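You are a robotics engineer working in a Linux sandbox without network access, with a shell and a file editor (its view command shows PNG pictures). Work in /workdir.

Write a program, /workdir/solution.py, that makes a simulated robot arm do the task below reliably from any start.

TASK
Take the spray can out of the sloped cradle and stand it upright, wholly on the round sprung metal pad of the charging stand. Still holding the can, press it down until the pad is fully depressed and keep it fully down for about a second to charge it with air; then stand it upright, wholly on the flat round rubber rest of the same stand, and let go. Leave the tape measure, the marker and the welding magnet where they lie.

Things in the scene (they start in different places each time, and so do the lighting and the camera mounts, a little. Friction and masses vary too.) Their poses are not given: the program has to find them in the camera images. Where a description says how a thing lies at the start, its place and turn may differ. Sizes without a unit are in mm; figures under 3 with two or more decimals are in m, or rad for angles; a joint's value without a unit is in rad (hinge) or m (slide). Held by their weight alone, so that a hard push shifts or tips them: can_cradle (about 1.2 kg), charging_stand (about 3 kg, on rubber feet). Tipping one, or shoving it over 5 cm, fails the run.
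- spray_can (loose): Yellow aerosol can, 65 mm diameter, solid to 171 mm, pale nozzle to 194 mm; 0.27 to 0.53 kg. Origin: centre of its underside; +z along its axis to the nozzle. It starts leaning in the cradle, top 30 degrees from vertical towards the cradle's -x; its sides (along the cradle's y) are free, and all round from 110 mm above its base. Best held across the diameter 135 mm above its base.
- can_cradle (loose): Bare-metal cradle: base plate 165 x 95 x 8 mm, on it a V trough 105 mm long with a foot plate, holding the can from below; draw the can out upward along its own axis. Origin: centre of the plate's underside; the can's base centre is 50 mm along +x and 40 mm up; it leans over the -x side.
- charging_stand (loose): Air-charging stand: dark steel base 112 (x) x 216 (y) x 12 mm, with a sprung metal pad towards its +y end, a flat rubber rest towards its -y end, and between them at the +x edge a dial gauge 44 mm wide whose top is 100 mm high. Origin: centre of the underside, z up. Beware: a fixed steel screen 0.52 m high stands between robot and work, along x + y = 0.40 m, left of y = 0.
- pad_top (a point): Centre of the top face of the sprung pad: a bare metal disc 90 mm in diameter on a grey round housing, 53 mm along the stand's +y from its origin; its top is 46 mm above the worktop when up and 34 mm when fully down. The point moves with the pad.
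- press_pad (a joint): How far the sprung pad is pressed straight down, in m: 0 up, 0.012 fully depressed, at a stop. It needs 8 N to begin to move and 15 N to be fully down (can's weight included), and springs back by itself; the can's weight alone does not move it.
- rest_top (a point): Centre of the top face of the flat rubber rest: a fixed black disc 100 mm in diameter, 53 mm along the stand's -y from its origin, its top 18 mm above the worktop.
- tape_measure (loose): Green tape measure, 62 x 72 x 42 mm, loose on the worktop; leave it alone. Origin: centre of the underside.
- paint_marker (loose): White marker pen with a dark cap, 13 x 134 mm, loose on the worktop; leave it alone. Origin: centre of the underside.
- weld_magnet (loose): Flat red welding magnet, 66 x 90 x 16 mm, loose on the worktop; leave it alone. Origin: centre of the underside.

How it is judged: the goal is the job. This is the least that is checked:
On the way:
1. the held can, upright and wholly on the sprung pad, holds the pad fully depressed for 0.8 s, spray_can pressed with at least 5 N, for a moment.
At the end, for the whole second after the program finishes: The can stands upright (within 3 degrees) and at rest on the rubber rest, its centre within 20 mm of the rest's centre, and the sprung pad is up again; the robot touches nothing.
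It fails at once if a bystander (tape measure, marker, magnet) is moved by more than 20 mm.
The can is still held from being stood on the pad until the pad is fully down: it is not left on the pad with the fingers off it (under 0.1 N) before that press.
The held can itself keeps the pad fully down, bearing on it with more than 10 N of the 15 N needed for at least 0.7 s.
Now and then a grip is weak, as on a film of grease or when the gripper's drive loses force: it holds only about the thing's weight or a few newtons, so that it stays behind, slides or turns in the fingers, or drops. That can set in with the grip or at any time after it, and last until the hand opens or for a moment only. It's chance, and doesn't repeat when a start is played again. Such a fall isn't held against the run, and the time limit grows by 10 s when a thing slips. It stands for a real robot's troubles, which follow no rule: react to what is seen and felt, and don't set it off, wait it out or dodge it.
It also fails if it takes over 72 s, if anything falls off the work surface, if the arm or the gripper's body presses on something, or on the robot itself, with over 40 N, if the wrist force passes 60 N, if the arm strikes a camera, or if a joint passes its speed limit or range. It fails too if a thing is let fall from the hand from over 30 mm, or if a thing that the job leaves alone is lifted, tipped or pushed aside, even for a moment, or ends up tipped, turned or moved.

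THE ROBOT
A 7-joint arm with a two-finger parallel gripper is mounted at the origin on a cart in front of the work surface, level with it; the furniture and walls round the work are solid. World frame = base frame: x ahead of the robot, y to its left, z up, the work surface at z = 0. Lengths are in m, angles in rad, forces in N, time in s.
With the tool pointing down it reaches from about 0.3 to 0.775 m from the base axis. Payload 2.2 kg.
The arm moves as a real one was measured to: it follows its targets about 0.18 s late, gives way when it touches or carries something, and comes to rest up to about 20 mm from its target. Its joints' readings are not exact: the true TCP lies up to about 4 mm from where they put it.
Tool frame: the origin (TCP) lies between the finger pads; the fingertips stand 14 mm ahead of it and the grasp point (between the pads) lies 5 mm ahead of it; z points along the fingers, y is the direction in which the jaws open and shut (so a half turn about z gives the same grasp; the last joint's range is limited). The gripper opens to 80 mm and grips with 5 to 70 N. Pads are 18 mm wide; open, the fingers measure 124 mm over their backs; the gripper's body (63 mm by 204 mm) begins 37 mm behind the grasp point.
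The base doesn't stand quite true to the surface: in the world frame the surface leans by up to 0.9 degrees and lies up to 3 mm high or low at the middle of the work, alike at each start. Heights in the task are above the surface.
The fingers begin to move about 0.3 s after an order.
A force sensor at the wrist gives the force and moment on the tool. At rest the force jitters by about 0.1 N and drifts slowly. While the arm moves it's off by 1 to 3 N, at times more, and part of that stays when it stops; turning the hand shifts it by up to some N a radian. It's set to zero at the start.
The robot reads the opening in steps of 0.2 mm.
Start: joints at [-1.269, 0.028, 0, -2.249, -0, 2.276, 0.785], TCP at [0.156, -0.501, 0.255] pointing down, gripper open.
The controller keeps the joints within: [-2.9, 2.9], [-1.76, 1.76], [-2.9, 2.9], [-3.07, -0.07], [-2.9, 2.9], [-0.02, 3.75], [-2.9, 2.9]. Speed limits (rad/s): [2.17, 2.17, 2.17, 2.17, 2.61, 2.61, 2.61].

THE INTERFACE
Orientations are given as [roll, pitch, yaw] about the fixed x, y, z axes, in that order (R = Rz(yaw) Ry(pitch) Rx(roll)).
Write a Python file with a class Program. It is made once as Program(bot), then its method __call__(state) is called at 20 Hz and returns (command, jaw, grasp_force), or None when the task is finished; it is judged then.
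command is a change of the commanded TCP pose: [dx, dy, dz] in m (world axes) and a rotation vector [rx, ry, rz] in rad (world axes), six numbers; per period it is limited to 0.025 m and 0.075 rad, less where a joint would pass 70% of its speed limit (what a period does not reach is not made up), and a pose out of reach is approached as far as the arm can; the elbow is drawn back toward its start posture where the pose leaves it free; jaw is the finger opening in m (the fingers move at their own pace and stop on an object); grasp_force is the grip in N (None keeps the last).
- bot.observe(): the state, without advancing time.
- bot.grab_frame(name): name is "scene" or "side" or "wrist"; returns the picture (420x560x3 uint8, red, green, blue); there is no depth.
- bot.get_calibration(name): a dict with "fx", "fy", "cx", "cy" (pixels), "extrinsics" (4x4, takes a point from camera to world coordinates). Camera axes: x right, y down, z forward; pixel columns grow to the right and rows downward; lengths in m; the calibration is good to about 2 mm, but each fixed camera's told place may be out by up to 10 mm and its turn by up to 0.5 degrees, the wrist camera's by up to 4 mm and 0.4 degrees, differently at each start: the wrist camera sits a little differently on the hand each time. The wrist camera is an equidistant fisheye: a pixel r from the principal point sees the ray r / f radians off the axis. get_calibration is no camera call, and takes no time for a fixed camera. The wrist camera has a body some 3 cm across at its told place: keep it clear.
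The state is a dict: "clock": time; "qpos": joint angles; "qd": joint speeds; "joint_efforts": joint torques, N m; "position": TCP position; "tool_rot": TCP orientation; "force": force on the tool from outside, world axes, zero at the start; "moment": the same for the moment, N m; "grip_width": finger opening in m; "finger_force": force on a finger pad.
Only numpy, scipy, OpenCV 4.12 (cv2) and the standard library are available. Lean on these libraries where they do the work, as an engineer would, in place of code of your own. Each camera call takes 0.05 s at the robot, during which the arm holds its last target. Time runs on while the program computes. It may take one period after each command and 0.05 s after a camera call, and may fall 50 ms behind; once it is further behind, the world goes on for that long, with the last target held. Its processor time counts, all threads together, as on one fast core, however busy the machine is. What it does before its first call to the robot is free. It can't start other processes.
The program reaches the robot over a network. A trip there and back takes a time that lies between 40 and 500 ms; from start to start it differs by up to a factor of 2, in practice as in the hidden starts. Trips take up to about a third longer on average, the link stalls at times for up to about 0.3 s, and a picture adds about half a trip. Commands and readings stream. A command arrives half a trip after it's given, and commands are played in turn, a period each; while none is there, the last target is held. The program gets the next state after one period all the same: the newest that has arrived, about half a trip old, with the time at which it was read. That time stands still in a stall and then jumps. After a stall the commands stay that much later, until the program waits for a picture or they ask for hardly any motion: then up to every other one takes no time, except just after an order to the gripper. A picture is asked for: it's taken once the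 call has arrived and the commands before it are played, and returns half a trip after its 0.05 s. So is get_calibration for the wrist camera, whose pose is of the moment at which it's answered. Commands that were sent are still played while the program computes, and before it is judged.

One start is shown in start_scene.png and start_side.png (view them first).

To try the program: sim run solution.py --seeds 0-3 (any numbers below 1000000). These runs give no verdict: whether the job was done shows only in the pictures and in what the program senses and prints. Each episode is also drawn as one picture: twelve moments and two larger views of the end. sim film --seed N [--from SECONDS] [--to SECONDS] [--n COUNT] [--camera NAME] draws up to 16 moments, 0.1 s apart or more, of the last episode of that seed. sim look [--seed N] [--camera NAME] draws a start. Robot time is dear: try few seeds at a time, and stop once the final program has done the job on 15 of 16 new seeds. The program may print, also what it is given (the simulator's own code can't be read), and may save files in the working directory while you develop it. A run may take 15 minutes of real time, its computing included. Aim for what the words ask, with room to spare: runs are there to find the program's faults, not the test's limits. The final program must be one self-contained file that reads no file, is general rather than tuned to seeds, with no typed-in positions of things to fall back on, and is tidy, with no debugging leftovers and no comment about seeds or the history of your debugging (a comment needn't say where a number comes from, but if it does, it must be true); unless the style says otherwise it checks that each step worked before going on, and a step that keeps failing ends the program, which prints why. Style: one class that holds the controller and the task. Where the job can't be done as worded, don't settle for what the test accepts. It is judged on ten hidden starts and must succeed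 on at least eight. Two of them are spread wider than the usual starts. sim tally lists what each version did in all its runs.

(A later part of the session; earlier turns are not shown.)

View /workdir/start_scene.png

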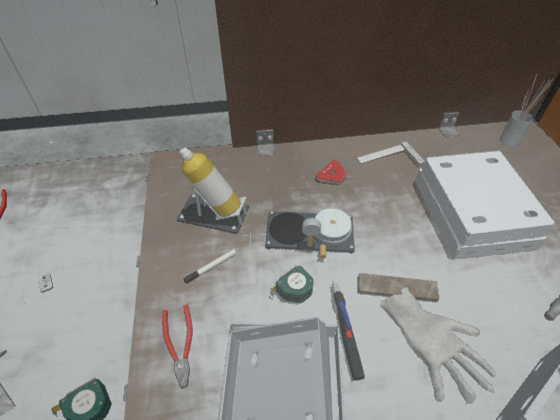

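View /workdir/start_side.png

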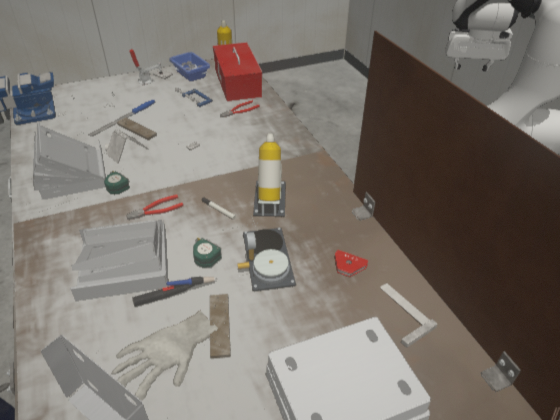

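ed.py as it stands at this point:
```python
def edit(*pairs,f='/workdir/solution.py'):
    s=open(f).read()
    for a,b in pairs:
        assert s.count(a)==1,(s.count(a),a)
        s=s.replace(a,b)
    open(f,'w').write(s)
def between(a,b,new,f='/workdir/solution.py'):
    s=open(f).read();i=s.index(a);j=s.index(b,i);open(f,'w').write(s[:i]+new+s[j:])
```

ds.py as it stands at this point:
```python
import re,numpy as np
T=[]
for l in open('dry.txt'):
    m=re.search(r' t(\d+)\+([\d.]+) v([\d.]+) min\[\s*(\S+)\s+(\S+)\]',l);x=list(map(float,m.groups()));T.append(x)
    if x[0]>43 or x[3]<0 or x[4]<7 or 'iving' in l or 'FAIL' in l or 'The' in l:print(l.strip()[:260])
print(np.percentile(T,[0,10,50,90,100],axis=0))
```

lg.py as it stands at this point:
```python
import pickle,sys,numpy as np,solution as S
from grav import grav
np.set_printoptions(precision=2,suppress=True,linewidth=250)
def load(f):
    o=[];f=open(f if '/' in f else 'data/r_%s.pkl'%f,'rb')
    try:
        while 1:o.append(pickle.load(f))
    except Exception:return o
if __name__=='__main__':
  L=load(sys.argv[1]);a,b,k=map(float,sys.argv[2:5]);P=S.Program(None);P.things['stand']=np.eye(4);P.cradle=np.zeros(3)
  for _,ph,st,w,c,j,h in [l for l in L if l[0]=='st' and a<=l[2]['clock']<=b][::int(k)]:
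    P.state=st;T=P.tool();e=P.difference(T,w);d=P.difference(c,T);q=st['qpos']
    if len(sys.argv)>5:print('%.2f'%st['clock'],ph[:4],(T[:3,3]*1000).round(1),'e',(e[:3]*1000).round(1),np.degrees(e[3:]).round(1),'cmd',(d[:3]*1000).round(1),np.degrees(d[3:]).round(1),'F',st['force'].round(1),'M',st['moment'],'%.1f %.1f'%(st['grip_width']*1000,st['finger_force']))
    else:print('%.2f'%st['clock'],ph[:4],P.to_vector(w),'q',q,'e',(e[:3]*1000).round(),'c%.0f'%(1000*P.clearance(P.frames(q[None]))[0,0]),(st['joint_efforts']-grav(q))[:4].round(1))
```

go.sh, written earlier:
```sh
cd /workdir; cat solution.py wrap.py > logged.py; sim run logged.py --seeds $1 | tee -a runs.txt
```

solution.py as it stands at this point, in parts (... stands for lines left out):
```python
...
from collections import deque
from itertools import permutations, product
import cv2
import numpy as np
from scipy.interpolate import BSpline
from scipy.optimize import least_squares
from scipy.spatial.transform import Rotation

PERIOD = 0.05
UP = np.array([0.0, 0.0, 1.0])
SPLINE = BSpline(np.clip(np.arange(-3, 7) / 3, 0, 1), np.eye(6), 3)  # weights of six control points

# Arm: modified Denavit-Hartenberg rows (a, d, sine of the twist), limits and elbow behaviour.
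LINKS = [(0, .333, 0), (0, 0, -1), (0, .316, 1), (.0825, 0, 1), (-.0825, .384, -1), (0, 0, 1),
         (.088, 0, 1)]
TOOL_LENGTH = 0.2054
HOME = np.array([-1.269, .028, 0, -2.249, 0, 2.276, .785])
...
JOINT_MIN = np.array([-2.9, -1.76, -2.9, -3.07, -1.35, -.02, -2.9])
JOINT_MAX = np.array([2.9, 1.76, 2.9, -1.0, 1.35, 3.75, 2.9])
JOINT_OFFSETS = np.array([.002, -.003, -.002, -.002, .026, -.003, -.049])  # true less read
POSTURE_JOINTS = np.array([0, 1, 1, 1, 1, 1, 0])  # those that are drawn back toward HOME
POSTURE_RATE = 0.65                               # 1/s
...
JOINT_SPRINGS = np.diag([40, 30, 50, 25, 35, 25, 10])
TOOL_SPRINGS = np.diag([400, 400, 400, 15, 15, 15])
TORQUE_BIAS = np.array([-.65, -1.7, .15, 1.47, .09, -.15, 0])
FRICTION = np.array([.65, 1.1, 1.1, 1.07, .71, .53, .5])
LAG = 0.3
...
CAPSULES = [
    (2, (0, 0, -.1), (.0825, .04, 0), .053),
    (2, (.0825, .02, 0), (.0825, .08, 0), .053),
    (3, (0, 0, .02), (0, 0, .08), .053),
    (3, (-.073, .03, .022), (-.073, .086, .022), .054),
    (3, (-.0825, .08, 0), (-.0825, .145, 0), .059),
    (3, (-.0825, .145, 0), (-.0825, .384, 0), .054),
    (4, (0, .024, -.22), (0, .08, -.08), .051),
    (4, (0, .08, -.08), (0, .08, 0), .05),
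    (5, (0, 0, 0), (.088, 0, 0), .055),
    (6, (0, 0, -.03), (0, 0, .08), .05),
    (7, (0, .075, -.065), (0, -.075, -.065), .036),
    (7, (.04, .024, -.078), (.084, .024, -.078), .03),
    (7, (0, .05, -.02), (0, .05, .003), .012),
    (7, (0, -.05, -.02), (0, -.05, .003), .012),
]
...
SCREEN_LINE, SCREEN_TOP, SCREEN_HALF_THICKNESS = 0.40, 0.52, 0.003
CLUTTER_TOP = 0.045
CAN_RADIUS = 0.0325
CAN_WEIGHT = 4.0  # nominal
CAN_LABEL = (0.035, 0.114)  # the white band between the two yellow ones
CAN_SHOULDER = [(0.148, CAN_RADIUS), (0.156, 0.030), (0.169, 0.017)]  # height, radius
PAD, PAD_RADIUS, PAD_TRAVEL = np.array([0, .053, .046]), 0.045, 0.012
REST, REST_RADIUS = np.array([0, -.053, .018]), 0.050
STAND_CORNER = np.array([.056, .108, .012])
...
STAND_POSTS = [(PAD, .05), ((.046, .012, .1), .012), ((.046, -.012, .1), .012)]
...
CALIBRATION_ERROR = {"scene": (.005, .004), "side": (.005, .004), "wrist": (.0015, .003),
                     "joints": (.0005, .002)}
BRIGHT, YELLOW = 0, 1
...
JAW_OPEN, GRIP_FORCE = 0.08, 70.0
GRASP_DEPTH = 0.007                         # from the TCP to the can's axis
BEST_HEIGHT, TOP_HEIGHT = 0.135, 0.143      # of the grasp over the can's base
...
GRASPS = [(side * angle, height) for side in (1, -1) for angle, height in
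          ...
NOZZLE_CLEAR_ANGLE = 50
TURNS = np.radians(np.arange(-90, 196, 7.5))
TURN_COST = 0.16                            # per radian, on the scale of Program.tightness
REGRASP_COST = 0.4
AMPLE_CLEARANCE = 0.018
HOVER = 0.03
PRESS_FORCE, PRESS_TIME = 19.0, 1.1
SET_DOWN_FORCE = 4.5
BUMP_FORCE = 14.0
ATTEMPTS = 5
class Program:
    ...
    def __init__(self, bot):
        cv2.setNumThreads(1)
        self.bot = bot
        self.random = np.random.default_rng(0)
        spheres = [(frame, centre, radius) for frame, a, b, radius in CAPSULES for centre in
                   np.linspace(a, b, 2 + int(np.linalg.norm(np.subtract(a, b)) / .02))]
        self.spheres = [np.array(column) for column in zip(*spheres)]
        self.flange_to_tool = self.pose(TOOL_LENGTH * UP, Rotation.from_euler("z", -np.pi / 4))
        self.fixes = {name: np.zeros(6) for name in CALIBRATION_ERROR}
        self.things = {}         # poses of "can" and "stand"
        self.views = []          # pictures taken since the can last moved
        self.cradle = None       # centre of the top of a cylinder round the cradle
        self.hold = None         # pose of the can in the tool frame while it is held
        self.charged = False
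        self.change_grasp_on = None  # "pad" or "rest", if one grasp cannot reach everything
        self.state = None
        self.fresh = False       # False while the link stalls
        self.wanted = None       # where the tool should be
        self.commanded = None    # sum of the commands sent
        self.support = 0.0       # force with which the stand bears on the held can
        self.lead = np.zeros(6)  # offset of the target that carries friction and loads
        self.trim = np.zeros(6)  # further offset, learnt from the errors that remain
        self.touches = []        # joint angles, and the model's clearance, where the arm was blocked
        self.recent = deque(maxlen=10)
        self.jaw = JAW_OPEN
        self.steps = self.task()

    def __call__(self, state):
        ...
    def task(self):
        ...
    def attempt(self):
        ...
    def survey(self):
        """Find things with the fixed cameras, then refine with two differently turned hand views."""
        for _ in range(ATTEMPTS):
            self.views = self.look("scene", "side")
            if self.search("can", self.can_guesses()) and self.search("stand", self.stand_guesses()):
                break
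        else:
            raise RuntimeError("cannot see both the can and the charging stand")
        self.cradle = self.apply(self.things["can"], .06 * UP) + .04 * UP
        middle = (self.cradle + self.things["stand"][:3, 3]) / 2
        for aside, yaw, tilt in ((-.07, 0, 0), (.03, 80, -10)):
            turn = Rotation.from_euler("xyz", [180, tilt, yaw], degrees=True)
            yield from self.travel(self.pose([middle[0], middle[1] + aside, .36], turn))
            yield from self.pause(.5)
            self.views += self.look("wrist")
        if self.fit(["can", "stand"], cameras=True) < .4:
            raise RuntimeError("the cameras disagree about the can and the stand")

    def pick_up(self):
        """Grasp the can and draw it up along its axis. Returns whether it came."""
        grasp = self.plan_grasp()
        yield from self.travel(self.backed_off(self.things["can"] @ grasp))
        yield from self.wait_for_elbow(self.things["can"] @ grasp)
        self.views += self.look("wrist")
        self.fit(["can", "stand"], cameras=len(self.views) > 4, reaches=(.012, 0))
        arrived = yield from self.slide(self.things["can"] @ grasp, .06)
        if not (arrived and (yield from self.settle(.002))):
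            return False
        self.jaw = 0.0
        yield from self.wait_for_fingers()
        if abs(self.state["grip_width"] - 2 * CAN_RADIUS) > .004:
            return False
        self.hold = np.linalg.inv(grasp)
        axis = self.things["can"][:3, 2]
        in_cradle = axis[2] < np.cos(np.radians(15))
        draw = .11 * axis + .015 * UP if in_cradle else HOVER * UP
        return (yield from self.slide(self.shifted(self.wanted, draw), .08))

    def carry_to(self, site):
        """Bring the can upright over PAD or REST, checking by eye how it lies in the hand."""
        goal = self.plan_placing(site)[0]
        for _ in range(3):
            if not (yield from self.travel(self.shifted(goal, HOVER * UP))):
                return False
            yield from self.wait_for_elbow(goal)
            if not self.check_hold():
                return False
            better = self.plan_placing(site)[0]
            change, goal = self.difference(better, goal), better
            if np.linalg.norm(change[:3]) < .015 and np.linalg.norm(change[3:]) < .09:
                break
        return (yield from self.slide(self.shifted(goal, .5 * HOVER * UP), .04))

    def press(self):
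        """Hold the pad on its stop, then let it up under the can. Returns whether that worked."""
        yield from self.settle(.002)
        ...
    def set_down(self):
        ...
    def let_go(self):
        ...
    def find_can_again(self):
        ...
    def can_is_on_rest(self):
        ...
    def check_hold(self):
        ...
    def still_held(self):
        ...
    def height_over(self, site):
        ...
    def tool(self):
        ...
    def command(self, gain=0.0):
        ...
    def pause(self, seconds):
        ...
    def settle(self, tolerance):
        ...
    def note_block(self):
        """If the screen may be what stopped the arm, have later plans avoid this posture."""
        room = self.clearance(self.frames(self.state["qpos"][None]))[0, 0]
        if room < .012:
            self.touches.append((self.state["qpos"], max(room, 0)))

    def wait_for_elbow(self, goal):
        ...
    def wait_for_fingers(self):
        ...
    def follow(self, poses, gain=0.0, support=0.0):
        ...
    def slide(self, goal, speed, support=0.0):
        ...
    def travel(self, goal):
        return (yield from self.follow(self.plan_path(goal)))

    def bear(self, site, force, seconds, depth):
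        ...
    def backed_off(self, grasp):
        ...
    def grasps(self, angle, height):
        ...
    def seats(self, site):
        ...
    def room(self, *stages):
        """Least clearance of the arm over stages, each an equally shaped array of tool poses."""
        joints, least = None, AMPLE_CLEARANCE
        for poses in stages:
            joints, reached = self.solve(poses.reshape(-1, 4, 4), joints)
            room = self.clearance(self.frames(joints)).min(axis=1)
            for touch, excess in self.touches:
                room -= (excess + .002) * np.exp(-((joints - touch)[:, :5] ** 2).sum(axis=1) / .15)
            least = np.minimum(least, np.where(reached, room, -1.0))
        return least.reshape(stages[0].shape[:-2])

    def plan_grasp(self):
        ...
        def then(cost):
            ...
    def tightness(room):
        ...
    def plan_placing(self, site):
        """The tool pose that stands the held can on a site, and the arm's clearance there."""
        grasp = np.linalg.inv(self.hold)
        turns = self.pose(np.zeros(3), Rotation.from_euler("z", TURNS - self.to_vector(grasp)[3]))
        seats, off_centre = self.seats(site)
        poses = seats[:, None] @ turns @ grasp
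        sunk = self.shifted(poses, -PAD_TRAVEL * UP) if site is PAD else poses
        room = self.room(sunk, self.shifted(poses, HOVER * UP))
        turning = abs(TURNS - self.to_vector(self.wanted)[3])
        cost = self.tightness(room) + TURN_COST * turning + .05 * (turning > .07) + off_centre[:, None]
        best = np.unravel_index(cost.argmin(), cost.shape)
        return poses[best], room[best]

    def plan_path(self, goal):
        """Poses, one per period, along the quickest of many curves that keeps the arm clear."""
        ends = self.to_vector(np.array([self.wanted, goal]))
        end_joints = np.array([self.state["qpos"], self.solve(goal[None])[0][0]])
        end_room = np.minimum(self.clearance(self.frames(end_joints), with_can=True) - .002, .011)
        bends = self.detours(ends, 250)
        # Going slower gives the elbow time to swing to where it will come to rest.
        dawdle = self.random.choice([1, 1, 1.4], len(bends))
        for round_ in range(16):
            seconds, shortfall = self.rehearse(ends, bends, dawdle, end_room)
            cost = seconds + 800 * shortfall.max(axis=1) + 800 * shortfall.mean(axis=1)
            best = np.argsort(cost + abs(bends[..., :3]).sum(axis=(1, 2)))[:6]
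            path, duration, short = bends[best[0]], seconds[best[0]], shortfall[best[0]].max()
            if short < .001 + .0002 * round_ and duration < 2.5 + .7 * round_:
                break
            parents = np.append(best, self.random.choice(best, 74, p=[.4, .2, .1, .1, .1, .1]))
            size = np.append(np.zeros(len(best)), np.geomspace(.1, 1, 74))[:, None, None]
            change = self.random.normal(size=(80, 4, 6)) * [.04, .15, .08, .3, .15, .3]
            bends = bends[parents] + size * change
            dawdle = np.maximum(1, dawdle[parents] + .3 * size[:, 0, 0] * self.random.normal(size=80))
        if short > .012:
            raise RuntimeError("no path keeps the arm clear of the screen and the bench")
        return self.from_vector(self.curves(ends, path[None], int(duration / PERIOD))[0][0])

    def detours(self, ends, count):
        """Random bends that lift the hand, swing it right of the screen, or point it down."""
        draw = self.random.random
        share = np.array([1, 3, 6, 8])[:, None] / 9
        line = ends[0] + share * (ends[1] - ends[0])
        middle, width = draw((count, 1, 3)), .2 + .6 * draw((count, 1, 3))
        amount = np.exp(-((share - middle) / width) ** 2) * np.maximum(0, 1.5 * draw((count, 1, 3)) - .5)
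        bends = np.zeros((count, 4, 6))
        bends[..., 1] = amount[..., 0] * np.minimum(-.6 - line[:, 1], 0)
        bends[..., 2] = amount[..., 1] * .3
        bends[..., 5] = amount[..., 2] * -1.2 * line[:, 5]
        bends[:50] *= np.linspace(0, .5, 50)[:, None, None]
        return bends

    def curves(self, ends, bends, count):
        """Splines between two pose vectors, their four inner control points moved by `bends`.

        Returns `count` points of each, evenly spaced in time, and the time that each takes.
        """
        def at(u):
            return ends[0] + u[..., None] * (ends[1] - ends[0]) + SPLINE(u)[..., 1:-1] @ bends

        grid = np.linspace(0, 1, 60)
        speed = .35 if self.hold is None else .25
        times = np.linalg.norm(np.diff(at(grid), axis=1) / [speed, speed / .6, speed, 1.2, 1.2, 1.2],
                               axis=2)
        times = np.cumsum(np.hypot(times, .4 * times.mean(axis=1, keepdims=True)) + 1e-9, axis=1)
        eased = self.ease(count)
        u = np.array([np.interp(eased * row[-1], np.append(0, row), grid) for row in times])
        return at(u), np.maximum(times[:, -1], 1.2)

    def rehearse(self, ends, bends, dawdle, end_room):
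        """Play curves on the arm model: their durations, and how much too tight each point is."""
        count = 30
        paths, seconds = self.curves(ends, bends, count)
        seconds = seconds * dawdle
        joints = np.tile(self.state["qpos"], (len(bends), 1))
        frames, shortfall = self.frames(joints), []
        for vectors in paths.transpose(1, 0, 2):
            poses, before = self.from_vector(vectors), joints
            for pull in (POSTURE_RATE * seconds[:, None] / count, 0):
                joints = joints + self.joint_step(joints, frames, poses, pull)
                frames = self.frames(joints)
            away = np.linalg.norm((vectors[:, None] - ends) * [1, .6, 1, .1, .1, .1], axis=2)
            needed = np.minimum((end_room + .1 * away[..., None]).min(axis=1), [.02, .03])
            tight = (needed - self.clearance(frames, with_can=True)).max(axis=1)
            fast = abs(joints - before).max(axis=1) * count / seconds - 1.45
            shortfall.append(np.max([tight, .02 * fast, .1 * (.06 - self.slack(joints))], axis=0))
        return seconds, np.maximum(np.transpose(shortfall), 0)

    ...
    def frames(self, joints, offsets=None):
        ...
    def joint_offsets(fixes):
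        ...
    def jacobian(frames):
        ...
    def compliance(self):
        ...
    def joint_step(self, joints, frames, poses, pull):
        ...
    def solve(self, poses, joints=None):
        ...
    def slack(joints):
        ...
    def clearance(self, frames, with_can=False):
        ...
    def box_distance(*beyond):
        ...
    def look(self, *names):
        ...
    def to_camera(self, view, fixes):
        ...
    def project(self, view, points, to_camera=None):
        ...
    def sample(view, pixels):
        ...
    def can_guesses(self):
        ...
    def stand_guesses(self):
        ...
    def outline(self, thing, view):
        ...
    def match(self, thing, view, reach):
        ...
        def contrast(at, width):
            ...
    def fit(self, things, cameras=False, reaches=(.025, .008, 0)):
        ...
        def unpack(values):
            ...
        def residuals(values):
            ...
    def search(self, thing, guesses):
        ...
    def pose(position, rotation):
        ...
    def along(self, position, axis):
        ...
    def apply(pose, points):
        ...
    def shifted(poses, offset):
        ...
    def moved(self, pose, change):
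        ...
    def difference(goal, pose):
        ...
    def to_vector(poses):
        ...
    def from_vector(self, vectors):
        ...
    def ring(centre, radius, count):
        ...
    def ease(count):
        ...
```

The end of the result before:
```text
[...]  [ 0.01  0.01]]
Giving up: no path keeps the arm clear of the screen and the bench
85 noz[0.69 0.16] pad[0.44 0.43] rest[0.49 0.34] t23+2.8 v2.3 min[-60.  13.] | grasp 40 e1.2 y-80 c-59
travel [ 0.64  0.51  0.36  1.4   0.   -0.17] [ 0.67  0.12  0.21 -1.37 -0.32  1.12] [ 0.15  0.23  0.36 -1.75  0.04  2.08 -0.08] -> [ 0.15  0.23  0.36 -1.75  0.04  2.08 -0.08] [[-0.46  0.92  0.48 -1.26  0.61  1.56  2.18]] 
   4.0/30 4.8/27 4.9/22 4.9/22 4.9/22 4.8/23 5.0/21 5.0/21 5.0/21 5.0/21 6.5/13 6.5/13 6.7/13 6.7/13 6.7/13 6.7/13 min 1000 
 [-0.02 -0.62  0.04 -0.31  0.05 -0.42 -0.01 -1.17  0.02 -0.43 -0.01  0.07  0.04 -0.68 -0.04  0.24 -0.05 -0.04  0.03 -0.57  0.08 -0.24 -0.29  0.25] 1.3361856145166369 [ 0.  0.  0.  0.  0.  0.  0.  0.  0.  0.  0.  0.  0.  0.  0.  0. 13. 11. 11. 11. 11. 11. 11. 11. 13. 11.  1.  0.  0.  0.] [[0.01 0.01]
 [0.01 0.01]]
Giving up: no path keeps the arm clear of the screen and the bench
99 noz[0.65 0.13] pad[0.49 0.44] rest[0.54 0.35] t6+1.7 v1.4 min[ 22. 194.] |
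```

```bash
cd /workdir; python3 - <<'E'
from ed import *
between('    def detours(self','        eased = self.ease(count)','''    def detours(self, ends, count):
        """Random bends that lift the hand, swing it right of the screen, or point it down to turn."""
        draw = self.random.random
        share = np.array([1, 3, 6, 9, 12, 14])[:, None] / 15  # places of the inner control points
        line = ends[0] + share * (ends[1] - ends[0])
        offset = (share - draw((count, 1, 3))) / (.2 + .4 * draw((count, 1, 3)))
        amount = np.exp(-offset ** 4) * np.clip(2 * draw((count, 1, 3)) - .6, 0, 1)
        swing, lift, turn = amount.transpose(2, 0, 1)
        bends = np.zeros((count, len(share), 6))
        bends[..., 0] = turn * (.58 - line[:, 0]) * draw((count, 1))
        bends[..., 1] = swing * np.minimum(-.5 * draw((count, 1)) - line[:, 1], 0)
        bends[..., 2] = lift * .25 * draw((count, 1))
        turned = np.clip(.5 + .7 * offset[..., 2], 0, 1) - share[:, 0]
        bends[..., 3] = turn.max(axis=1, keepdims=True) * turned * (ends[1, 3] - ends[0, 3])
        bends[..., 5] = -turn * line[:, 5]
        bends[:50] *= np.linspace(0, .6, 50)[:, None, None]
        return bends

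    def curves(self, ends, bends, dawdle, count):
        """Splines between two pose vectors, their inner control points moved by `bends`.

        Returns `count` points of each, evenly spaced in time, and the time that each takes.
        `dawdle` slows the last stretch, which gives the elbow time to swing.
        """
        def at(u):
            return ends[0] + u[..., None] * (ends[1] - ends[0]) + SPLINE(u)[..., 1:-1] @ bends

        grid = np.linspace(0, 1, 60)
        speed = .35 if self.hold is None else .25
        times = np.linalg.norm(np.diff(at(grid), axis=1) / [speed, speed / .6, speed, 1.1, 1.1, 1.1],
                               axis=2)
        times = np.hypot(times, .4 * times.mean(axis=1, keepdims=True)) + 1e-9
        times = np.cumsum(times * (1 + dawdle[:, None] * grid[1:] ** 4), axis=1)
''')
edit(('np.arange(-3, 7) / 3, 0, 1), np.eye(6), 3)  # weights of six control points','np.arange(-3, 9) / 5, 0, 1), np.eye(8), 3)  # weights of 8 control points'),
('''        bends = self.detours(ends, 250)
        # Going slower gives the elbow time to swing to where it will come to rest.
        dawdle = self.random.choice([1, 1, 1.4], len(bends))''','''        bends = self.detours(ends, 300)
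        dawdle = self.random.choice([0, 0, 1.5, 3], len(bends))'''),
('''            path, duration, short = bends[best[0]], seconds[best[0]], shortfall[best[0]].max()
''','''            path = bends[best[:1]], dawdle[best[:1]]
            duration, short = seconds[best[0]], shortfall[best[0]].max()
'''),
('size=(80, 4, 6)','size=(80, 6, 6)'),
('np.maximum(1, dawdle[parents] + .3 * size','np.maximum(0, dawdle[parents] + 2 * size'),
('ends, path[None], int','ends, *path, int'),
('''        paths, seconds = self.curves(ends, bends, count)
        seconds = seconds * dawdle
''','''        paths, seconds = self.curves(ends, bends, dawdle, count)
'''),
('.1 * (.06 - self.slack(joints))','.3 * (.05 - self.slack(joints))'),
('''        if short > .012:
            raise RuntimeError("no path keeps the arm clear of the screen and the bench")
''','''        if short > .009:
            self.avoid.append((end_joints[1], .05))
            return None
'''),
('''that keeps the arm clear."""
        ends =''','''that keeps the arm clear.

        Returns None if there is none, and has later plans avoid that goal.
        """
        ends ='''),
('''        return (yield from self.follow(self.plan_path(goal)))''','''        """Move along a planned curve. Returns whether the goal was reached."""
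        path = self.plan_path(goal)
        if path is None:
            print("Found no path that keeps the arm clear.")
        return path is not None and (yield from self.follow(path))'''),
('''        self.touches = []        # joint angles, and the model's clearance, where the arm was blocked''','''        self.avoid = []          # joint angles that proved bad, and the clearance to deduct there'''),
('self.touches.append((self.state["qpos"], max(room, 0)))','self.avoid.append((self.state["qpos"], max(room, 0) + .002))'),
('''            for touch, excess in self.touches:
                room -= (excess + .002) * np.exp(-((joints - touch)[:, :5] ** 2).sum(axis=1) / .15)''','''            for posture, deduction in self.avoid:
                room -= deduction * np.exp(-(joints - posture) ** 2 @ [4, 4, 4, 4, 4, .5, .5])'''),
('''        yield from self.travel(self.backed_off(self.things["can"] @ grasp))
''','''        if not (yield from self.travel(self.backed_off(self.things["can"] @ grasp))):
            return False
'''),
('''            yield from self.travel(self.pose([middle[0], middle[1] + aside, .36], turn))
''','''            if not (yield from self.travel(self.pose([middle[0], middle[1] + aside, .36], turn))):
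                raise RuntimeError("cannot bring the hand over the work")
'''),
)
between('        goal = self.plan_placing(site)[0]','    def press','''        goal = self.plan_placing(site)
        for _ in range(ATTEMPTS):
            arrived = yield from self.travel(self.shifted(goal, HOVER * UP))
            if arrived:
                yield from self.wait_for_elbow(goal)
            else:
                yield from self.pause(.6)
            if not self.check_hold():
                return False
            goal = self.plan_placing(site)
            change = self.difference(self.shifted(goal, HOVER * UP), self.wanted)
            if np.linalg.norm(change[:3]) < .02 and np.linalg.norm(change[3:]) < .15:
                return (yield from self.slide(self.shifted(goal, .5 * HOVER * UP), .03))
        raise RuntimeError("cannot bring the can over the stand")

''')
edit(('''on a site, and the arm's clearance there."""''','''on a site with most room for the arm."""'''),('''        best = np.unravel_index(cost.argmin(), cost.shape)
        return poses[best], room[best]''','''        return poses[np.unravel_index(cost.argmin(), cost.shape)]'''))
E
export OMP_NUM_THREADS=1 OPENBLAS_NUM_THREADS=1; python3 dry.py 0 120 > dry.txt; python3 ds.py
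```

```text
8 noz[0.5  0.33] pad[0.58 0.24] rest[0.61 0.14] t33+1.6 v1.2 min[-2. -3.] | grasp 50 e0.5 y120 c12 | pad 3.6s e0.9 y127 c-1 | grasp 30 e0.5 y112 c11 | rest 1.5s e1.6 y104 c-2
12 noz[0.56 0.39] pad[0.58 0.24] rest[0.59 0.14] t34+1.6 v1.2 min[-1. 13.] | grasp 30 e0.8 y124 c7 | pad 3.5s e1.0 y120 c8 | grasp 30 e1.5 y112 c13 | rest 1.4s e1.1 y89 c-0
13 noz[0.59 0.17] pad[0.51 0.46] rest[0.6 0.4] t37+1.7 v1.3 min[-3. 19.] | grasp 50 e0.4 y98 c3 | pad 3.4s e1.6 y172 c7 | grasp -22 e2.1 y0 c12 | rest 1.3s e0.8 y29 c-1
16 noz[0.52 0.29] pad[0.62 0.19] rest[0.62 0.08] t35+1.7 v1.3 min[9. 0.] | grasp 76 e1.2 y118 c9 | pad 3.5s e1.6 y-74 c20 | rest 1.4s e1.8 y-75 c65
41 noz[0.68 0.1 ] pad[0.56 0.47] rest[0.57 0.37] t29+1.3 v1.2 min[0. 5.] | grasp -30 e1.5 y86 c9 | pad 3.6s e1.2 y52 c0 | rest 1.4s e1.3 y-22 c5
55 noz[0.64 0.15] pad[0.54 0.48] rest[0.56 0.38] t32+1.4 v1.3 min[-4. 16.] | grasp -40 e0.3 y98 c9 | pad 3.6s e1.9 y45 c-3 | rest 1.4s e1.4 y-22 c5
58 noz[0.51 0.4 ] pad[0.58 0.23] rest[0.6  0.13] t45+2.3 v1.2 min[ 0. 13.] | grasp 50 e2.3 y123 c12 | pad 3.5s e1.8 y127 c5 | grasp 58 e1.2 y134 c3 | rest 1.4s e1.5 y-67 c3
64 noz[0.55 0.3 ] pad[0.67 0.2 ] rest[0.66 0.09] t34+1.8 v1.2 min[8. 0.] | grasp 76 e1.8 y124 c9 | pad 3.5s e1.3 y-74 c13 | rest 1.5s e1.9 y-75 c46
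66 noz[0.51 0.39] pad[0.66 0.21] rest[0.66 0.11] t34+2.0 v1.2 min[8. 3.] | grasp 76 e0.6 y132 c9 | pad 3.5s e1.5 y-74 c10 | rest 1.5s e2.0 y-74 c41
70 noz[0.54 0.34] pad[0.59 0.22] rest[0.62 0.11] t37+2.0 v1.3 min[3. 5.] | grasp 50 e0.4 y128 c14 | pad 3.5s e1.4 y127 c3 | grasp -86 e2.0 y120 c16 | rest 1.3s e1.1 y120 c28
72 noz[0.54 0.33] pad[0.64 0.14] rest[0.66 0.03] t33+1.8 v1.2 min[9. 5.] | grasp 62 e1.8 y116 c11 | pad 3.4s e1.2 y-67 c16 | rest 1.3s e1.7 y-67 c34
75 noz[0.69 0.15] pad[0.45 0.39] rest[0.52 0.31] t34+1.9 v1.2 min[10.  5.] | grasp 40 e0.4 y-86 c11 | pad 3.4s e1.7 y112 c16 | rest 1.4s e0.8 y119 c10
76 noz[0.46 0.33] pad[0.61 0.23] rest[0.68 0.15] t36+2.0 v1.3 min[-2. 14.] | grasp 50 e0.8 y107 c16 | pad 3.5s e1.9 y142 c-0 | grasp -86 e0.5 y112 c11 | rest 1.3s e1.4 y97 c34
78 noz[0.49 0.36] pad[0.58 0.23] rest[0.63 0.14] t44+2.3 v1.2 min[-0. 12.] | grasp 50 e0.4 y121 c15 | pad 3.5s e1.4 y127 c4 | grasp 58 e1.6 y127 c5 | rest 1.4s e1.3 y-67 c3
82 noz[0.5 0.4] pad[0.66 0.23] rest[0.68 0.13] t49+2.5 v1.3 min[10. 14.] | grasp 62 e0.7 y134 c13 | rest 1.5s e1.4 y-74 c14 | grasp -84 e1.5 y97 c53 | pad 3.5s e2.3 y97 c20 | rest 1.4s e1.6 y97 c46
94 noz[0.49 0.32] pad[0.55 0.21] rest[0.62 0.13] t37+2.0 v1.4 min[6. 4.] | grasp 50 e0.3 y90 c15 | pad 3.4s e0.8 y112 c6 | grasp -86 e1.6 y127 c12 | rest 1.4s e1.4 y112 c34
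98 noz[0.46 0.33] pad[0.67 0.23] rest[0.66 0.13] t48+2.5 v1.4 min[11. 15.] | grasp 62 e0.5 y104 c13 | rest 1.4s e1.7 y-74 c20 | grasp -84 e1.1 y97 c65 | pad 3.5s e2.3 y97 c21 | rest 1.4s e1.4 y97 c55
100 noz[0.57 0.36] pad[0.64 0.2 ] rest[0.66 0.1 ] t36+1.8 v1.2 min[-3. 11.] | grasp 40 e2.0 y123 c6 | pad 3.5s e1.1 y142 c-3 | grasp -84 e1.1 y105 c24 | rest 1.3s e1.9 y104 c42
103 noz[0.68 0.07] pad[0.49 0.41] rest[0.5  0.31] t39+2.0 v1.4 min[10.  5.] | grasp -30 e1.7 y78 c17 | pad 3.6s e1.2 y-37 c13 | grasp 40 e1.4 y127 c14 | rest 1.4s e1.6 y112 c10
104 noz[0.5  0.38] pad[0.64 0.21] rest[0.66 0.11] t38+2.0 v1.2 min[ 4. -0.] | grasp 76 e0.9 y123 c5 | pad 3.5s e1.5 y-67 c4 | rest 1.4s e3.0 y-75 c39
108 noz[0.48 0.3 ] pad[0.65 0.21] rest[0.65 0.1 ] t35+1.9 v1.2 min[9. 2.] | grasp 76 e0.7 y111 c10 | pad 3.5s e1.5 y-74 c14 | rest 1.4s e2.3 y-75 c46
112 noz[0.46 0.35] pad[0.53 0.21] rest[0.61 0.14] t41+2.3 v1.2 min[4. 3.] | grasp 50 e0.3 y90 c16 | pad 3.5s e1.5 y104 c6 | grasp 62 e1.1 y112 c4 | rest 1.3s e1.2 y-67 c9
116 noz[0.51 0.36] pad[0.53 0.21] rest[0.63 0.16] t40+2.2 v1.2 min[2. 1.] | grasp 50 e0.5 y128 c13 | pad 3.6s e1.4 y104 c6 | grasp 66 e1.0 y112 c2 | rest 1.4s e1.7 y-67 c13
118 noz[0.51 0.29] pad[0.65 0.24] rest[0.67 0.14] t47+2.5 v1.4 min[11. 13.] | grasp 62 e0.5 y104 c13 | rest 1.4s e1.5 y-74 c13 | grasp -84 e1.3 y97 c46 | pad 3.5s e2.8 y105 c12 | rest 1.4s e1.7 y105 c28
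119 noz[0.67 0.06] pad[0.52 0.45] rest[0.61 0.38] t29+1.3 v1.3 min[-3. 13.] | grasp -22 e0.5 y84 c12 | pad 3.5s e1.4 y-7 c13 | rest 1.4s e1.4 y30 c-3
[[29.   1.2  1.2 -4.  -3. ]
 [30.   1.4  1.2  0.   5. ]
 [35.   1.8  1.2  5.  13. ]
 [39.   2.   1.4  9.  17. ]
 [49.   2.5  1.5 11.  21. ]]
```

```bash
cd /workdir; sh go.sh 2; sh go.sh 4-9
```

```text
seed 2: ran (51.59 s, 3.61 s of it while the program computed)
  peaks (forces smoothed over 0.04 s; joint_speed as a share of its limit): {'wrist_N': 23.05, 'joint_speed': 0.5}
  printed:
    /workdir/data/r_768490532.pkl
    7.0 plan share 0.89 can [409.6 381.1  45.3] lean 30.6 pad [668.2 214.   44.5] rest [655.2 109.1  15.4] grasp [82.5 -0.  58. ] 0.143 rest
    12.3 wait_for_fingers None err [ 0.8  1.8 -1.1] [-0.  -0.   0.2] clr [17.2 17.8] w 64.2 ff 70 
    21.7 see True 0.87 on stand [ -3.4 -45.9  44.8] [ 1.6 -2.6] vs expected: top [-0.4 -3.3 -8.9] [0.2 3.6]
    24.4 bear True err [ 2.1 -0.3  0. ] [ 0.  -0.4  0. ] clr [13.2 65.8] w 64.2 ff 70 h 5.1
    27.1 see True 0.83 on stand [ -3.2 -52.6  22.2] [0.1 1.1] vs expected: top [-0.4  3.  -0.9] [-0.2  1. ]
    27.1 plan share 0.83 can [653.  110.3  22.4] lean 0.5 pad [669.1 214.5  47.4] rest [656.1 109.6  18.2] grasp [-75.   0.  74.] 0.135 None
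    32.9 wait_for_fingers None err [ 1.  -0.2 -0.2] [ 0.1 -0.1 -0.1] clr [39.5 27.6] w 64.2 ff 70 
    35.7 see True 0.85 on stand [ 0.2 54.2 74.8] [-0.6 -0.2] vs expected: top [ 0.5 -1.2 -0.5] [ 0.1 -0.4]
    40.6 bear True err [-1.2 -1.6  0. ] [-1.  -0.3  0.2] clr [8.3 8.1] w 64.2 ff 70 h -11.2
    44.8 see True 0.83 on stand [  2.7 -61.   50.1] [-0.9  2. ] vs expected: top [-0.1  1.1  1.7] [0.4 0.6]
    47.7 bear True err [ 0.3 -0.7  0. ] [-0.   0.  -0.3] clr [39.6 22.7] w 64.2 ff 70 h 3.9
    50.2 see True 0.78 on stand [ -0.8 -50.5  21. ] [ 0.8 -0.6] vs expected: top [ 1.5  0.1 -0.9] [ 0.7 -0.7]
    Done: the can is charged and stands on the rest.
seed 2 drawn, picture: /workdir/pics/film_19_2.png
1 run
seed 4: ran (44.07 s, 2.98 s of it while the program computed)
  peaks (forces smoothed over 0.04 s; joint_speed as a share of its limit): {'wrist_N': 21.61, 'joint_speed': 0.5}
  printed:
    /workdir/data/r_822644513.pkl
    7.2 plan share 0.90 can [470.3 405.2  45.1] lean 30.8 pad [634.4 171.1  43.4] rest [641.   65.7  13.9] grasp [105.   0.  66.] 0.143 None
    13.3 wait_for_fingers None err [ 0.5  0.2 -0.4] [-0.   0.1  0.2] clr [15.8 13.3] w 64.2 ff 70 
    28.2 see True 0.86 on stand [ 5.7 51.9 79.1] [-0.9  0.4] vs expected: top [-0.5  0.7 -1. ] [ 0.2 -0. ]
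    33.3 bear True err [ 1.1 -0.4  0. ] [-0.3 -0.5 -0.1] clr [ 9. 30.] w 64.2 ff 70 h -9.1
    37.0 see True 0.83 on stand [  8.4 -51.8  45.8] [-1.9 -0.3] vs expected: top [-0.5 -0.1 -1.4] [-0.2 -0.8]
    40.0 bear True err [-0.6 -0.1  0. ] [ 0.  -0.3  0.4] clr [36.1 49.3] w 64.2 ff 70 h 2.8
    42.7 see True 0.79 on stand [  1.2 -53.2  22.6] [-0.2  0.2] vs expected: top [0.1 0.2 1.8] [-0.5  0.2]
    Done: the can is charged and stands on the rest.
seed 5: ran (34.24 s, 2.6 s of it while the program computed)
  peaks (forces smoothed over 0.04 s; joint_speed as a share of its limit): {'wrist_N': 22.46, 'joint_speed': 0.54}
  printed:
    /workdir/data/r_822642177.pkl
    7.1 plan share 0.89 can [603.  109.   43.3] lean 31.3 pad [490.2 421.8  46.9] rest [476.4 316.9  18. ] grasp [112.5   0.  -22. ] 0.143 None
    13.3 wait_for_fingers None err [ 0.6  0.4 -1.8] [-0.2  0.4 -0.2] clr [41.5 23.1] w 64.2 ff 70 
    18.8 see True 0.74 on stand [-7.7 44.7 68.7] [1.  1.8] vs expected: top [-0.  -0.9 -3.6] [0.3 1.3]
    23.7 bear True err [-0.6 -0.8  0. ] [-0.1 -0.   0.3] clr [ 9.  93.1] w 64.2 ff 70 h -7.8
    27.9 see True 0.74 on stand [ -2.7 -45.7  49. ] [ 0.2 -1.6] vs expected: top [-0.1  0.6  0.6] [-1.4 -0.1]
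    30.3 bear True err [-1.7  0.5  0. ] [0.1 0.  0. ] clr [ 9.6 77.2] w 64.2 ff 70 h 6.1
    32.9 see True 0.94 on stand [ -0.8 -54.5  22.9] [ 0.5 -0.2] vs expected: top [-1.4 -1.5 -1.2] [ 0.5 -0.3]
    Done: the can is charged and stands on the rest.
seed 6: ran (43.91 s, 3.18 s of it while the program computed)
  peaks (forces smoothed over 0.04 s; joint_speed as a share of its limit): {'wrist_N': 22.43, 'joint_speed': 0.5}
  printed:
    /workdir/data/r_822640667.pkl
    7.4 plan share 0.90 can [454.4 438.2  46.4] lean 30.5 pad [612.  231.   46.7] rest [642.7 129.8  17.7] grasp [105.   0.  40.] 0.143 pad
    13.7 wait_for_fingers None err [ 0.1  0.1 -0.4] [-0.   0.1  0.4] clr [15.8 22.4] w 64.2 ff 70 
    17.7 see True 0.78 on stand [-2.6 53.3 69.7] [ 0.7 -0.2] vs expected: top [ 0.6 -1.  -3.3] [-0.2  0.5]
    23.1 bear True err [-2.6  1.2  0. ] [ 0.5  0.6 -0.3] clr [ 5.6 43.1] w 64.2 ff 70 h -7.4
    Changing the grasp on the pad, to reach the rest clear of the screen.
    26.6 see True 0.97 on stand [ 0.2 55.2 49. ] [ 0.7 -0.5] vs expected: top [0.1 2.1 5.1] [0.7 0.2]
    26.6 plan share 0.97 can [611.4 233.7  50.5] lean 1.3 pad [611.8 231.5  47.5] rest [642.5 130.4  18.5] grasp [112.5   0.  -86. ] 0.143 None
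    35.2 wait_for_fingers None err [ 0.6 -0.3 -0.2] [ 0.   0.1 -0. ] clr [ 9.9 62.1] w 64.0 ff 70 
    38.0 see True 0.76 on stand [  2.7 -55.6  44.7] [-0.6  0.6] vs expected: top [ 0.4  0.4 -1.5] [-0.2 -0.1]
    40.0 bear True err [-0.5  0.3  0. ] [-0.1  0.1  0.1] clr [29.2 60.5] w 64.0 ff 70 h 3.7
    42.5 see True 0.78 on stand [  1.9 -56.3  22.9] [-0.   0.1] vs expected: top [ 2.2 -2.2  1.1] [0.1 0.2]
    Done: the can is charged and stands on the rest.
seed 7: ran (38.49 s, 2.99 s of it while the program computed)
  peaks (forces smoothed over 0.04 s; joint_speed as a share of its limit): {'wrist_N': 21.85, 'joint_speed': 0.5}
  printed:
    /workdir/data/r_822720273.pkl
    7.2 plan share 0.88 can [602.7 197.5  46.6] lean 31.1 pad [406.  377.8  49.2] rest [497.1 324.2  20. ] grasp [-67.5   0.   40. ] 0.143 None
    16.0 wait_for_fingers None err [ 1.1  0.2 -1.3] [ 0.1  0.2 -0.4] clr [26.5 16.3] w 64.2 ff 70 
    23.5 see True 0.70 on stand [ 0.7 60.1 72. ] [-1.1 -1. ] vs expected: top [ 0.8  0.8 -2.1] [-0.2  1.2]
    28.3 bear True err [-0.  -0.2  0. ] [0.2 0.3 0.2] clr [12.1 76.8] w 64.2 ff 70 h -5.5
    31.9 see True 0.71 on stand [  3.  -48.2  45.8] [-0.8 -1.3] vs expected: top [ 0.1 -0.5 -0.6] [-0.2 -0.3]
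    34.6 bear True err [-0.6  0.7  0. ] [-0.1  0.1  0. ] clr [14.4 56.7] w 64.2 ff 70 h 6.9
    37.1 see True 0.79 on stand [ -0.4 -54.1  24.6] [-0.8 -0.6] vs expected: top [ 0.4 -2.6 -0.3] [ 0.1 -0.9]
    Done: the can is charged and stands on the rest.
seed 8: ran (42.58 s, 3.11 s of it while the program computed)
  peaks (forces smoothed over 0.04 s; joint_speed as a share of its limit): {'wrist_N': 23.0, 'joint_speed': 0.5}
  printed:
    /workdir/data/r_860627831.pkl
    7.5 plan share 0.86 can [455.1 449.   47.2] lean 30.8 pad [577.7 126.8  46.9] rest [614.4  27.7  17.8] grasp [127.5   0.   62. ] 0.135 None
    13.9 wait_for_fingers None err [-1.3 -1.  -1. ] [-0.2  0.3  0.6] clr [13.7 18.7] w 64.0 ff 70 
    27.2 see True 0.85 on stand [13.2 55.3 81.7] [-2.4  0.4] vs expected: top [ 2.  -3.  -3.1] [1.  0.8]
    32.5 bear True err [ 1.1 -1.2  0. ] [-0.3 -0.5 -0.1] clr [11.7 44.2] w 64.0 ff 70 h -10.1
    36.3 see True 0.82 on stand [  4.3 -56.3  48.1] [-1.   0.3] vs expected: top [ 0.2 -0.1 -0.2] [ 0.3 -0.3]
    38.4 bear True err [0.3 0.9 0. ] [ 0.1  0.2 -0.1] clr [35.3 49.9] w 64.0 ff 70 h 3.2
    41.2 see True 0.86 on stand [  0.3 -56.6  23. ] [0.2 1.8] vs expected: top [0.6 1.9 1.7] [-0.3  1.7]
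    Done: the can is charged and stands on the rest.
seed 9: ran (39.3 s, 2.8 s of it while the program computed)
  peaks (forces smoothed over 0.04 s; joint_speed as a share of its limit): {'wrist_N': 21.78, 'joint_speed': 0.56}
  printed:
    /workdir/data/r_866457448.pkl
    7.0 plan share 0.89 can [651.7 144.5  43.9] lean 31.2 pad [458.2 395.5  48.2] rest [556.  355.5  19. ] grasp [ 52.5   0.  -30. ] 0.143 None
    15.2 wait_for_fingers None err [ 0.3 -0.8  0.1] [ 0.1  0.3 -0.4] clr [10.  27.5] w 64.2 ff 70 
    21.1 see True 0.82 on stand [-3.1 55.  70.6] [ 0.4 -0.4] vs expected: top [-0.5 -0.1 -1.5] [0.8 0.4]
    25.7 bear True err [ 0.2 -1.2  0. ] [-0.2 -0.2  0.2] clr [ 6.5 74.8] w 64.2 ff 70 h -8.0
    32.2 see True 0.74 on stand [-13.2 -51.2  44.1] [ 2.6 -0.5] vs expected: top [0.5 1.4 0.6] [0.2 0.3]
    35.2 bear True err [-2.9 -0.5  0. ] [ 0.2  0.6 -0. ] clr [ 8.5 67.8] w 64.2 ff 70 h 6.4
    37.9 see True 0.93 on stand [  1.  -57.8  23.8] [-0.4  1. ] vs expected: top [-0.7 -1.4 -0.7] [-0.5 -0.2]
    Done: the can is charged and stands on the rest.
seed 4 drawn, picture: /workdir/pics/film_25_4.png
seed 5 drawn, picture: /workdir/pics/film_25_5.png
seed 6 drawn, picture: /workdir/pics/film_25_6.png
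seed 7 drawn, picture: /workdir/pics/film_25_7.png
seed 8 drawn, picture: /workdir/pics/film_25_8.png
seed 9 drawn, picture: /workdir/pics/film_25_9.png
6 run
```

```bash
cd /workdir; cat > scan.py <<'E'
from lg import *
import glob,os
for f in sorted(glob.glob('data/r_*.pkl'),key=os.path.getmtime)[-int(sys.argv[1]):]:
    L=[l for l in load(f) if l[0]=='st'];H=[l[2] for l in L if l[6] is not None]
    o=['%.2f:%.1f/%.0f'%(s['clock'],s['grip_width']*1000,s['finger_force']) for s in H if abs(s['finger_force']-70)>1.5 or abs(s['grip_width']-.0641)>.00035]
    P=S.Program(None);c=[]
    for l in L:
        s=l[2];r=s['joint_efforts']-grav(s['qpos'])
        if l[1]!='bear' and r[3]<-1.3 and r[1]>1 and l[6] is None:c.append(round(s['clock'],1))
    print(f,len(o),*o[:14],'| arm contact',c[:6])
E
python3 scan.py 11; python3 lg.py 768490532 12 22 3 f | cut -c1-36,100-
```

```text
data/r_34422023.pkl 0 | arm contact [10.2, 10.2, 10.3, 10.3, 10.4, 10.4]
data/r_34362759.pkl 0 | arm contact [3.2, 3.3, 3.3]
data/r_34375888.pkl 0 | arm contact []
data/r_34361084.pkl 0 | arm contact []
data/r_768490532.pkl 9 37.83:64.5/27 37.88:64.5/27 37.93:64.5/27 37.98:64.5/27 38.02:64.5/27 38.08:64.5/27 38.13:64.5/27 38.18:64.5/27 38.23:64.5/27 | arm contact []
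data/r_822642177.pkl 0 | arm contact []
data/r_822720273.pkl 0 | arm contact []
data/r_822644513.pkl 0 | arm contact []
data/r_822640667.pkl 1 16.40:64.2/49 | arm contact []
data/r_860627831.pkl 0 | arm contact []
data/r_866457448.pkl 0 | arm contact [9.0, 9.1, 9.1, 9.2]
12.05 wait [423.  309.2 179.1] e [-13] F [-1.9  1.6 -0.3] M [ 0.66 -0.23  0.02] 73.1 0.0
12.20 wait [423.  309.2 179.2] e [-11] F [-2.6  1.   0.2] M [0.5  0.06 0.04] 64.2 70.0
12.35 slid [423.  309.2 179.2] e [-1-0.1] F [-1.8  1.5 -0.8] M [ 0.72 -0.14  0.1 ] 64.2 70.0
12.49 slid [423.  309.2 179.2] e [-1 0.2] F [-2.1  1.5 -2.2] M [ 0.85 -0.2   0.04] 64.2 70.0
12.64 slid [423.3 309.3 179.9] e [ - -0.2  0.5] F [-3.3  1.9 -3.9] M [ 1.05 -0.1  -0.04] 64.2 70.0
12.79 slid [425.6 308.  186.2] e [ -  0.1  0.4] F [-2.4  2.9 -4.3] M [ 1.05 -0.26 -0.02] 64.2 70.0
12.94 slid [428.8 302.6 200.6] e [    0.3  0.5] F [-2.1  2.1 -3.8] M [ 0.9  -0.36  0.02] 64.2 70.0
13.10 slid [431.1 294.5 218.3] e [    0.4  0.6] F [-1.6  2.  -3.7] M [ 0.86 -0.37  0.03] 64.2 70.0
13.24 slid [431.6 287.2 232.6] e [    0.4  0.6] F [-1.9  2.  -4. ] M [ 0.85 -0.35  0.02] 64.2 70.0
13.40 slid [431.3 279.6 247.1] e [ -  0.2  0.6] F [-2.1  1.6 -4.1] M [ 0.86 -0.35  0.02] 64.2 70.0
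13.54 slid [431.2 273.  259.9] e [ -  0.1  0.6] F [-2.5  2.2 -4.2] M [ 0.86 -0.36  0.02] 64.2 70.0
13.69 slid [431.3 266.2 273.3] e [ - -0.   0.7] F [-1.8  1.7 -3.9] M [ 0.85 -0.37  0.02] 64.2 70.0
14.37 trav [431.8 256.6 291. ] e [-1 0.2] F [-2.2  2.  -4.2] M [ 0.87 -0.37  0.02] 64.2 70.0
14.52 trav [431.8 256.6 291. ] e [-25] F [-2.2  2.  -4.3] M [ 0.87 -0.37  0.02] 64.2 70.0
14.68 trav [431.6 256.5 291. ] e [ -.7 -1. ] F [-2.1  2.  -4.2] M [ 0.86 -0.37  0.01] 64.2 70.0
14.82 trav [432.3 256.9 293.4] e [ -.6 -1.6] F [-2.7  1.8 -5.1] M [ 0.89 -0.37  0.  ] 64.2 70.0
14.97 trav [434.4 257.5 305.7] e [ -.6 -2.1] F [-3.1  1.6 -4.4] M [ 0.84 -0.37  0.03] 64.2 70.0
15.12 trav [436.9 258.1 323.5] e [ -.  -2.4] F [-3.   2.  -3.7] M [ 0.76 -0.33  0.01] 64.2 70.0
15.27 trav [440.7 258.7 345.7] e [-1.5 -3.1] F [-3.1  1.7 -4.2] M [ 0.64 -0.29  0.02] 64.2 70.0
15.43 trav [446.4 259.3 370.4] e [-2.2 -5.2] F [-2.1  2.1 -3.5] M [ 0.56 -0.25  0.01] 64.2 70.0
15.57 trav [455.4 257.9 394. ] e [-3 -2.4 -8.7] F [-2.9  2.7 -2.8] M [ 0.49 -0.21  0.01] 64.2 70.0
15.72 trav [467.3 250.2 411.1] e [-39  -2.1 -12.7] F [-1.9  2.7 -2.5] M [ 0.37 -0.14  0.02] 64.2 70.0
15.88 trav [484.  233.1 416.9] e [-31  -1.6 -15.2] F [-2.1  2.6 -2.6] M [ 0.22 -0.2   0.03] 64.2 70.0
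16.02 trav [500.5 212.4 414.2] e [-27  -1.3 -16.8] F [-1.1  2.  -3. ] M [ 0.1  -0.21  0.02] 64.2 70.0
16.17 trav [514.9 190.8 408. ] e [-26  -1.3 -18. ] F [-1.9  2.3 -3.9] M [ 0.03 -0.23  0.01] 64.2 70.0
16.32 trav [527.2 164.2 399.8] e [-16  -1.6 -17.9] F [-0.8  2.2 -2.8] M [-0.07 -0.16  0.  ] 64.2 70.0
16.48 trav [537.4 137.6 392.7] e [-14  -1.8 -17.9] F [-1.   1.3 -4.1] M [-0.12 -0.13 -0.  ] 64.2 70.0
16.62 trav [546.2 109.8 386. ] e [-9-1.8 -17.7] F [-1.   2.4 -4. ] M [-0.18 -0.12 -0.  ] 64.2 70.0
16.77 trav [552.4  82.7 380.4] e [-7-1.9 -17.7] F [-1.6  1.2 -3.1] M [-0.22 -0.06 -0.  ] 64.2 70.0
16.79 trav [553.3  77.9 379.5] e [-9-2.2 -24. ] F [-1.1  1.3 -3.8] M [-0.21 -0.04  0.01] 64.2 70.0
17.07 trav [559.4  27.7 371.2] e [-5-1.4 -18.6] F [-0.1  1.4 -3.7] M [-0.38  0.07  0.01] 64.2 70.0
17.23 trav [561.1   9.2 368.6] e [-4-0.6 -19.8] F [-0.3  3.1 -3.7] M [-0.09  0.08  0.  ] 64.2 70.0
17.37 trav [562.2 -16.  365.7] e [-3 0.5 -20.3] F [ 0.4  3.6 -3.7] M [-0.13  0.09 -0.01] 64.2 70.0
17.52 trav [561.2 -48.5 362.6] e [-4 2.3 -19.8] F [ 0.1  1.5 -3.2] M [-0.19  0.12 -0.01] 64.2 70.0
17.68 trav [558.7 -81.7 356.4] e [-6 4.2 -18.8] F [-0.6  0.7 -3.5] M [-0.19  0.12 -0.  ] 64.2 70.0
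17.82 trav [ 557.7 -109.   349.6] e 4   6.5 -18.5] F [ 0.6  1.  -3.2] M [-0.16  0.1  -0.01] 64.2 70.0
17.98 trav [ 557.5 -137.2  342. ] e 5   8.3 -17.3] F [-1.1  0.9 -3. ] M [-0.17  0.03 -0.02] 64.2 70.0
18.12 trav [ 556.8 -160.6  332.6] e  6.5   9.4 -16.3] F [ 0.3  0.8 -3.2] M [-0.23 -0.05  0.01] 64.2 70.0
18.27 trav [ 557.4 -179.8  320.5] e  [  8.2  10.  -15.3] F [ 0.8  0.7 -3.1] M [-0.33 -0.17 -0.01] 64.2 70.0
18.43 trav [ 560.2 -194.6  306.3] e  [  9.6  10.  -14.5] F [-0.   0.1 -2.7] M [-0.51 -0.25  0.01] 64.2 70.0
18.57 trav [ 566.4 -203.2  291.2] e  [ 10.5   9.4 -13.5] F [ 0.3  0.9 -5. ] M [-0.65 -0.39  0.01] 64.2 70.0
18.72 trav [ 574.8 -207.1  277.2] e  [ 10.7   8.1 -11.4] F [ 0.4  0.1 -4. ] M [-0.84 -0.48  0.02] 64.2 70.0
18.87 trav [ 586.3 -206.3  263. ] e  [ 9.4  6.1 -8. ] F [ 0.5 -1.2 -4.6] M [-1.11 -0.53  0.06] 64.2 70.0
18.97 trav [ 596.1 -199.8  253.7] e 9.   5.1 -5.9] F [-0.1 -0.8 -5. ] M [-1.27 -0.57  0.06] 64.2 70.0
19.18 trav [ 619.3 -168.   236.5] e   2.8 -3.1] F [-0.1 -0.6 -5.1] M [-1.41 -0.66  0.01] 64.2 70.0
19.32 trav [ 632.3 -140.4  228.6] e   2.  -2.5] F [ 0.5 -0.4 -4.8] M [-1.46 -0.7  -0.01] 64.2 70.0
19.48 trav [ 640.6 -113.   226.1] e   1.3 -2.1] F [-0.5 -0.5 -4.5] M [-1.5  -0.67  0.01] 64.2 70.0
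19.62 trav [648.7 -84.6 223.6] e [-1.1 -1.7] F [-0.3 -1.2 -4.6] M [-1.55 -0.69  0.01] 64.2 70.0
19.77 trav [657.3 -50.1 218.4] e [ -.1 -1.4] F [ 0.9 -0.5 -4.4] M [-1.59 -0.74 -0.03] 64.2 70.0
19.93 trav [661.4 -18.  214.5] e [ -.  -1.4] F [-0.8  0.4 -4.9] M [-1.6  -0.74 -0.02] 64.2 70.0
20.07 trav [663.5  10.5 211.3] e [  .9 -1.4] F [-0.1 -0.2 -4.1] M [-1.61 -0.77 -0.02] 64.2 70.0
20.23 trav [663.8  34.9 208.3] e [  .8 -1.5] F [ 0.7  0.7 -5.4] M [-1.63 -0.78 -0.02] 64.2 70.0
20.38 trav [663.3  54.9 205.7] e [  .7 -1.7] F [ 0.5  0.2 -5.2] M [-1.66 -0.77 -0.  ] 64.2 70.0
20.52 trav [662.4  70.7 203.9] e [  .7 -1.9] F [-0.5  0.1 -5.4] M [-1.67 -0.8  -0.01] 64.2 70.0
20.68 trav [661.2  84.8 202.2] e [  .8 -2.1] F [ 0.2  0.8 -4.6] M [-1.68 -0.8  -0.01] 64.2 70.0
20.82 trav [660.1  93.2 201.2] e [ 13] F [-0.3  0.3 -4.4] M [-1.67 -0.79  0.01] 64.2 70.0
20.97 trav [659.2  97.9 200.3] e [ 04] F [ 0.3 -0.  -4.5] M [-1.7  -0.8   0.01] 64.2 70.0
21.12 trav [659.   99.7 199.9] e [ 03] F [ 0.1  0.3 -4.6] M [-1.73 -0.81  0.01] 64.2 70.0
21.88 slid [660.  100.  200.4] e [ 15] F [ 0.1 -0.3 -4.5] M [-1.74 -0.8   0.03] 64.2 70.0
```

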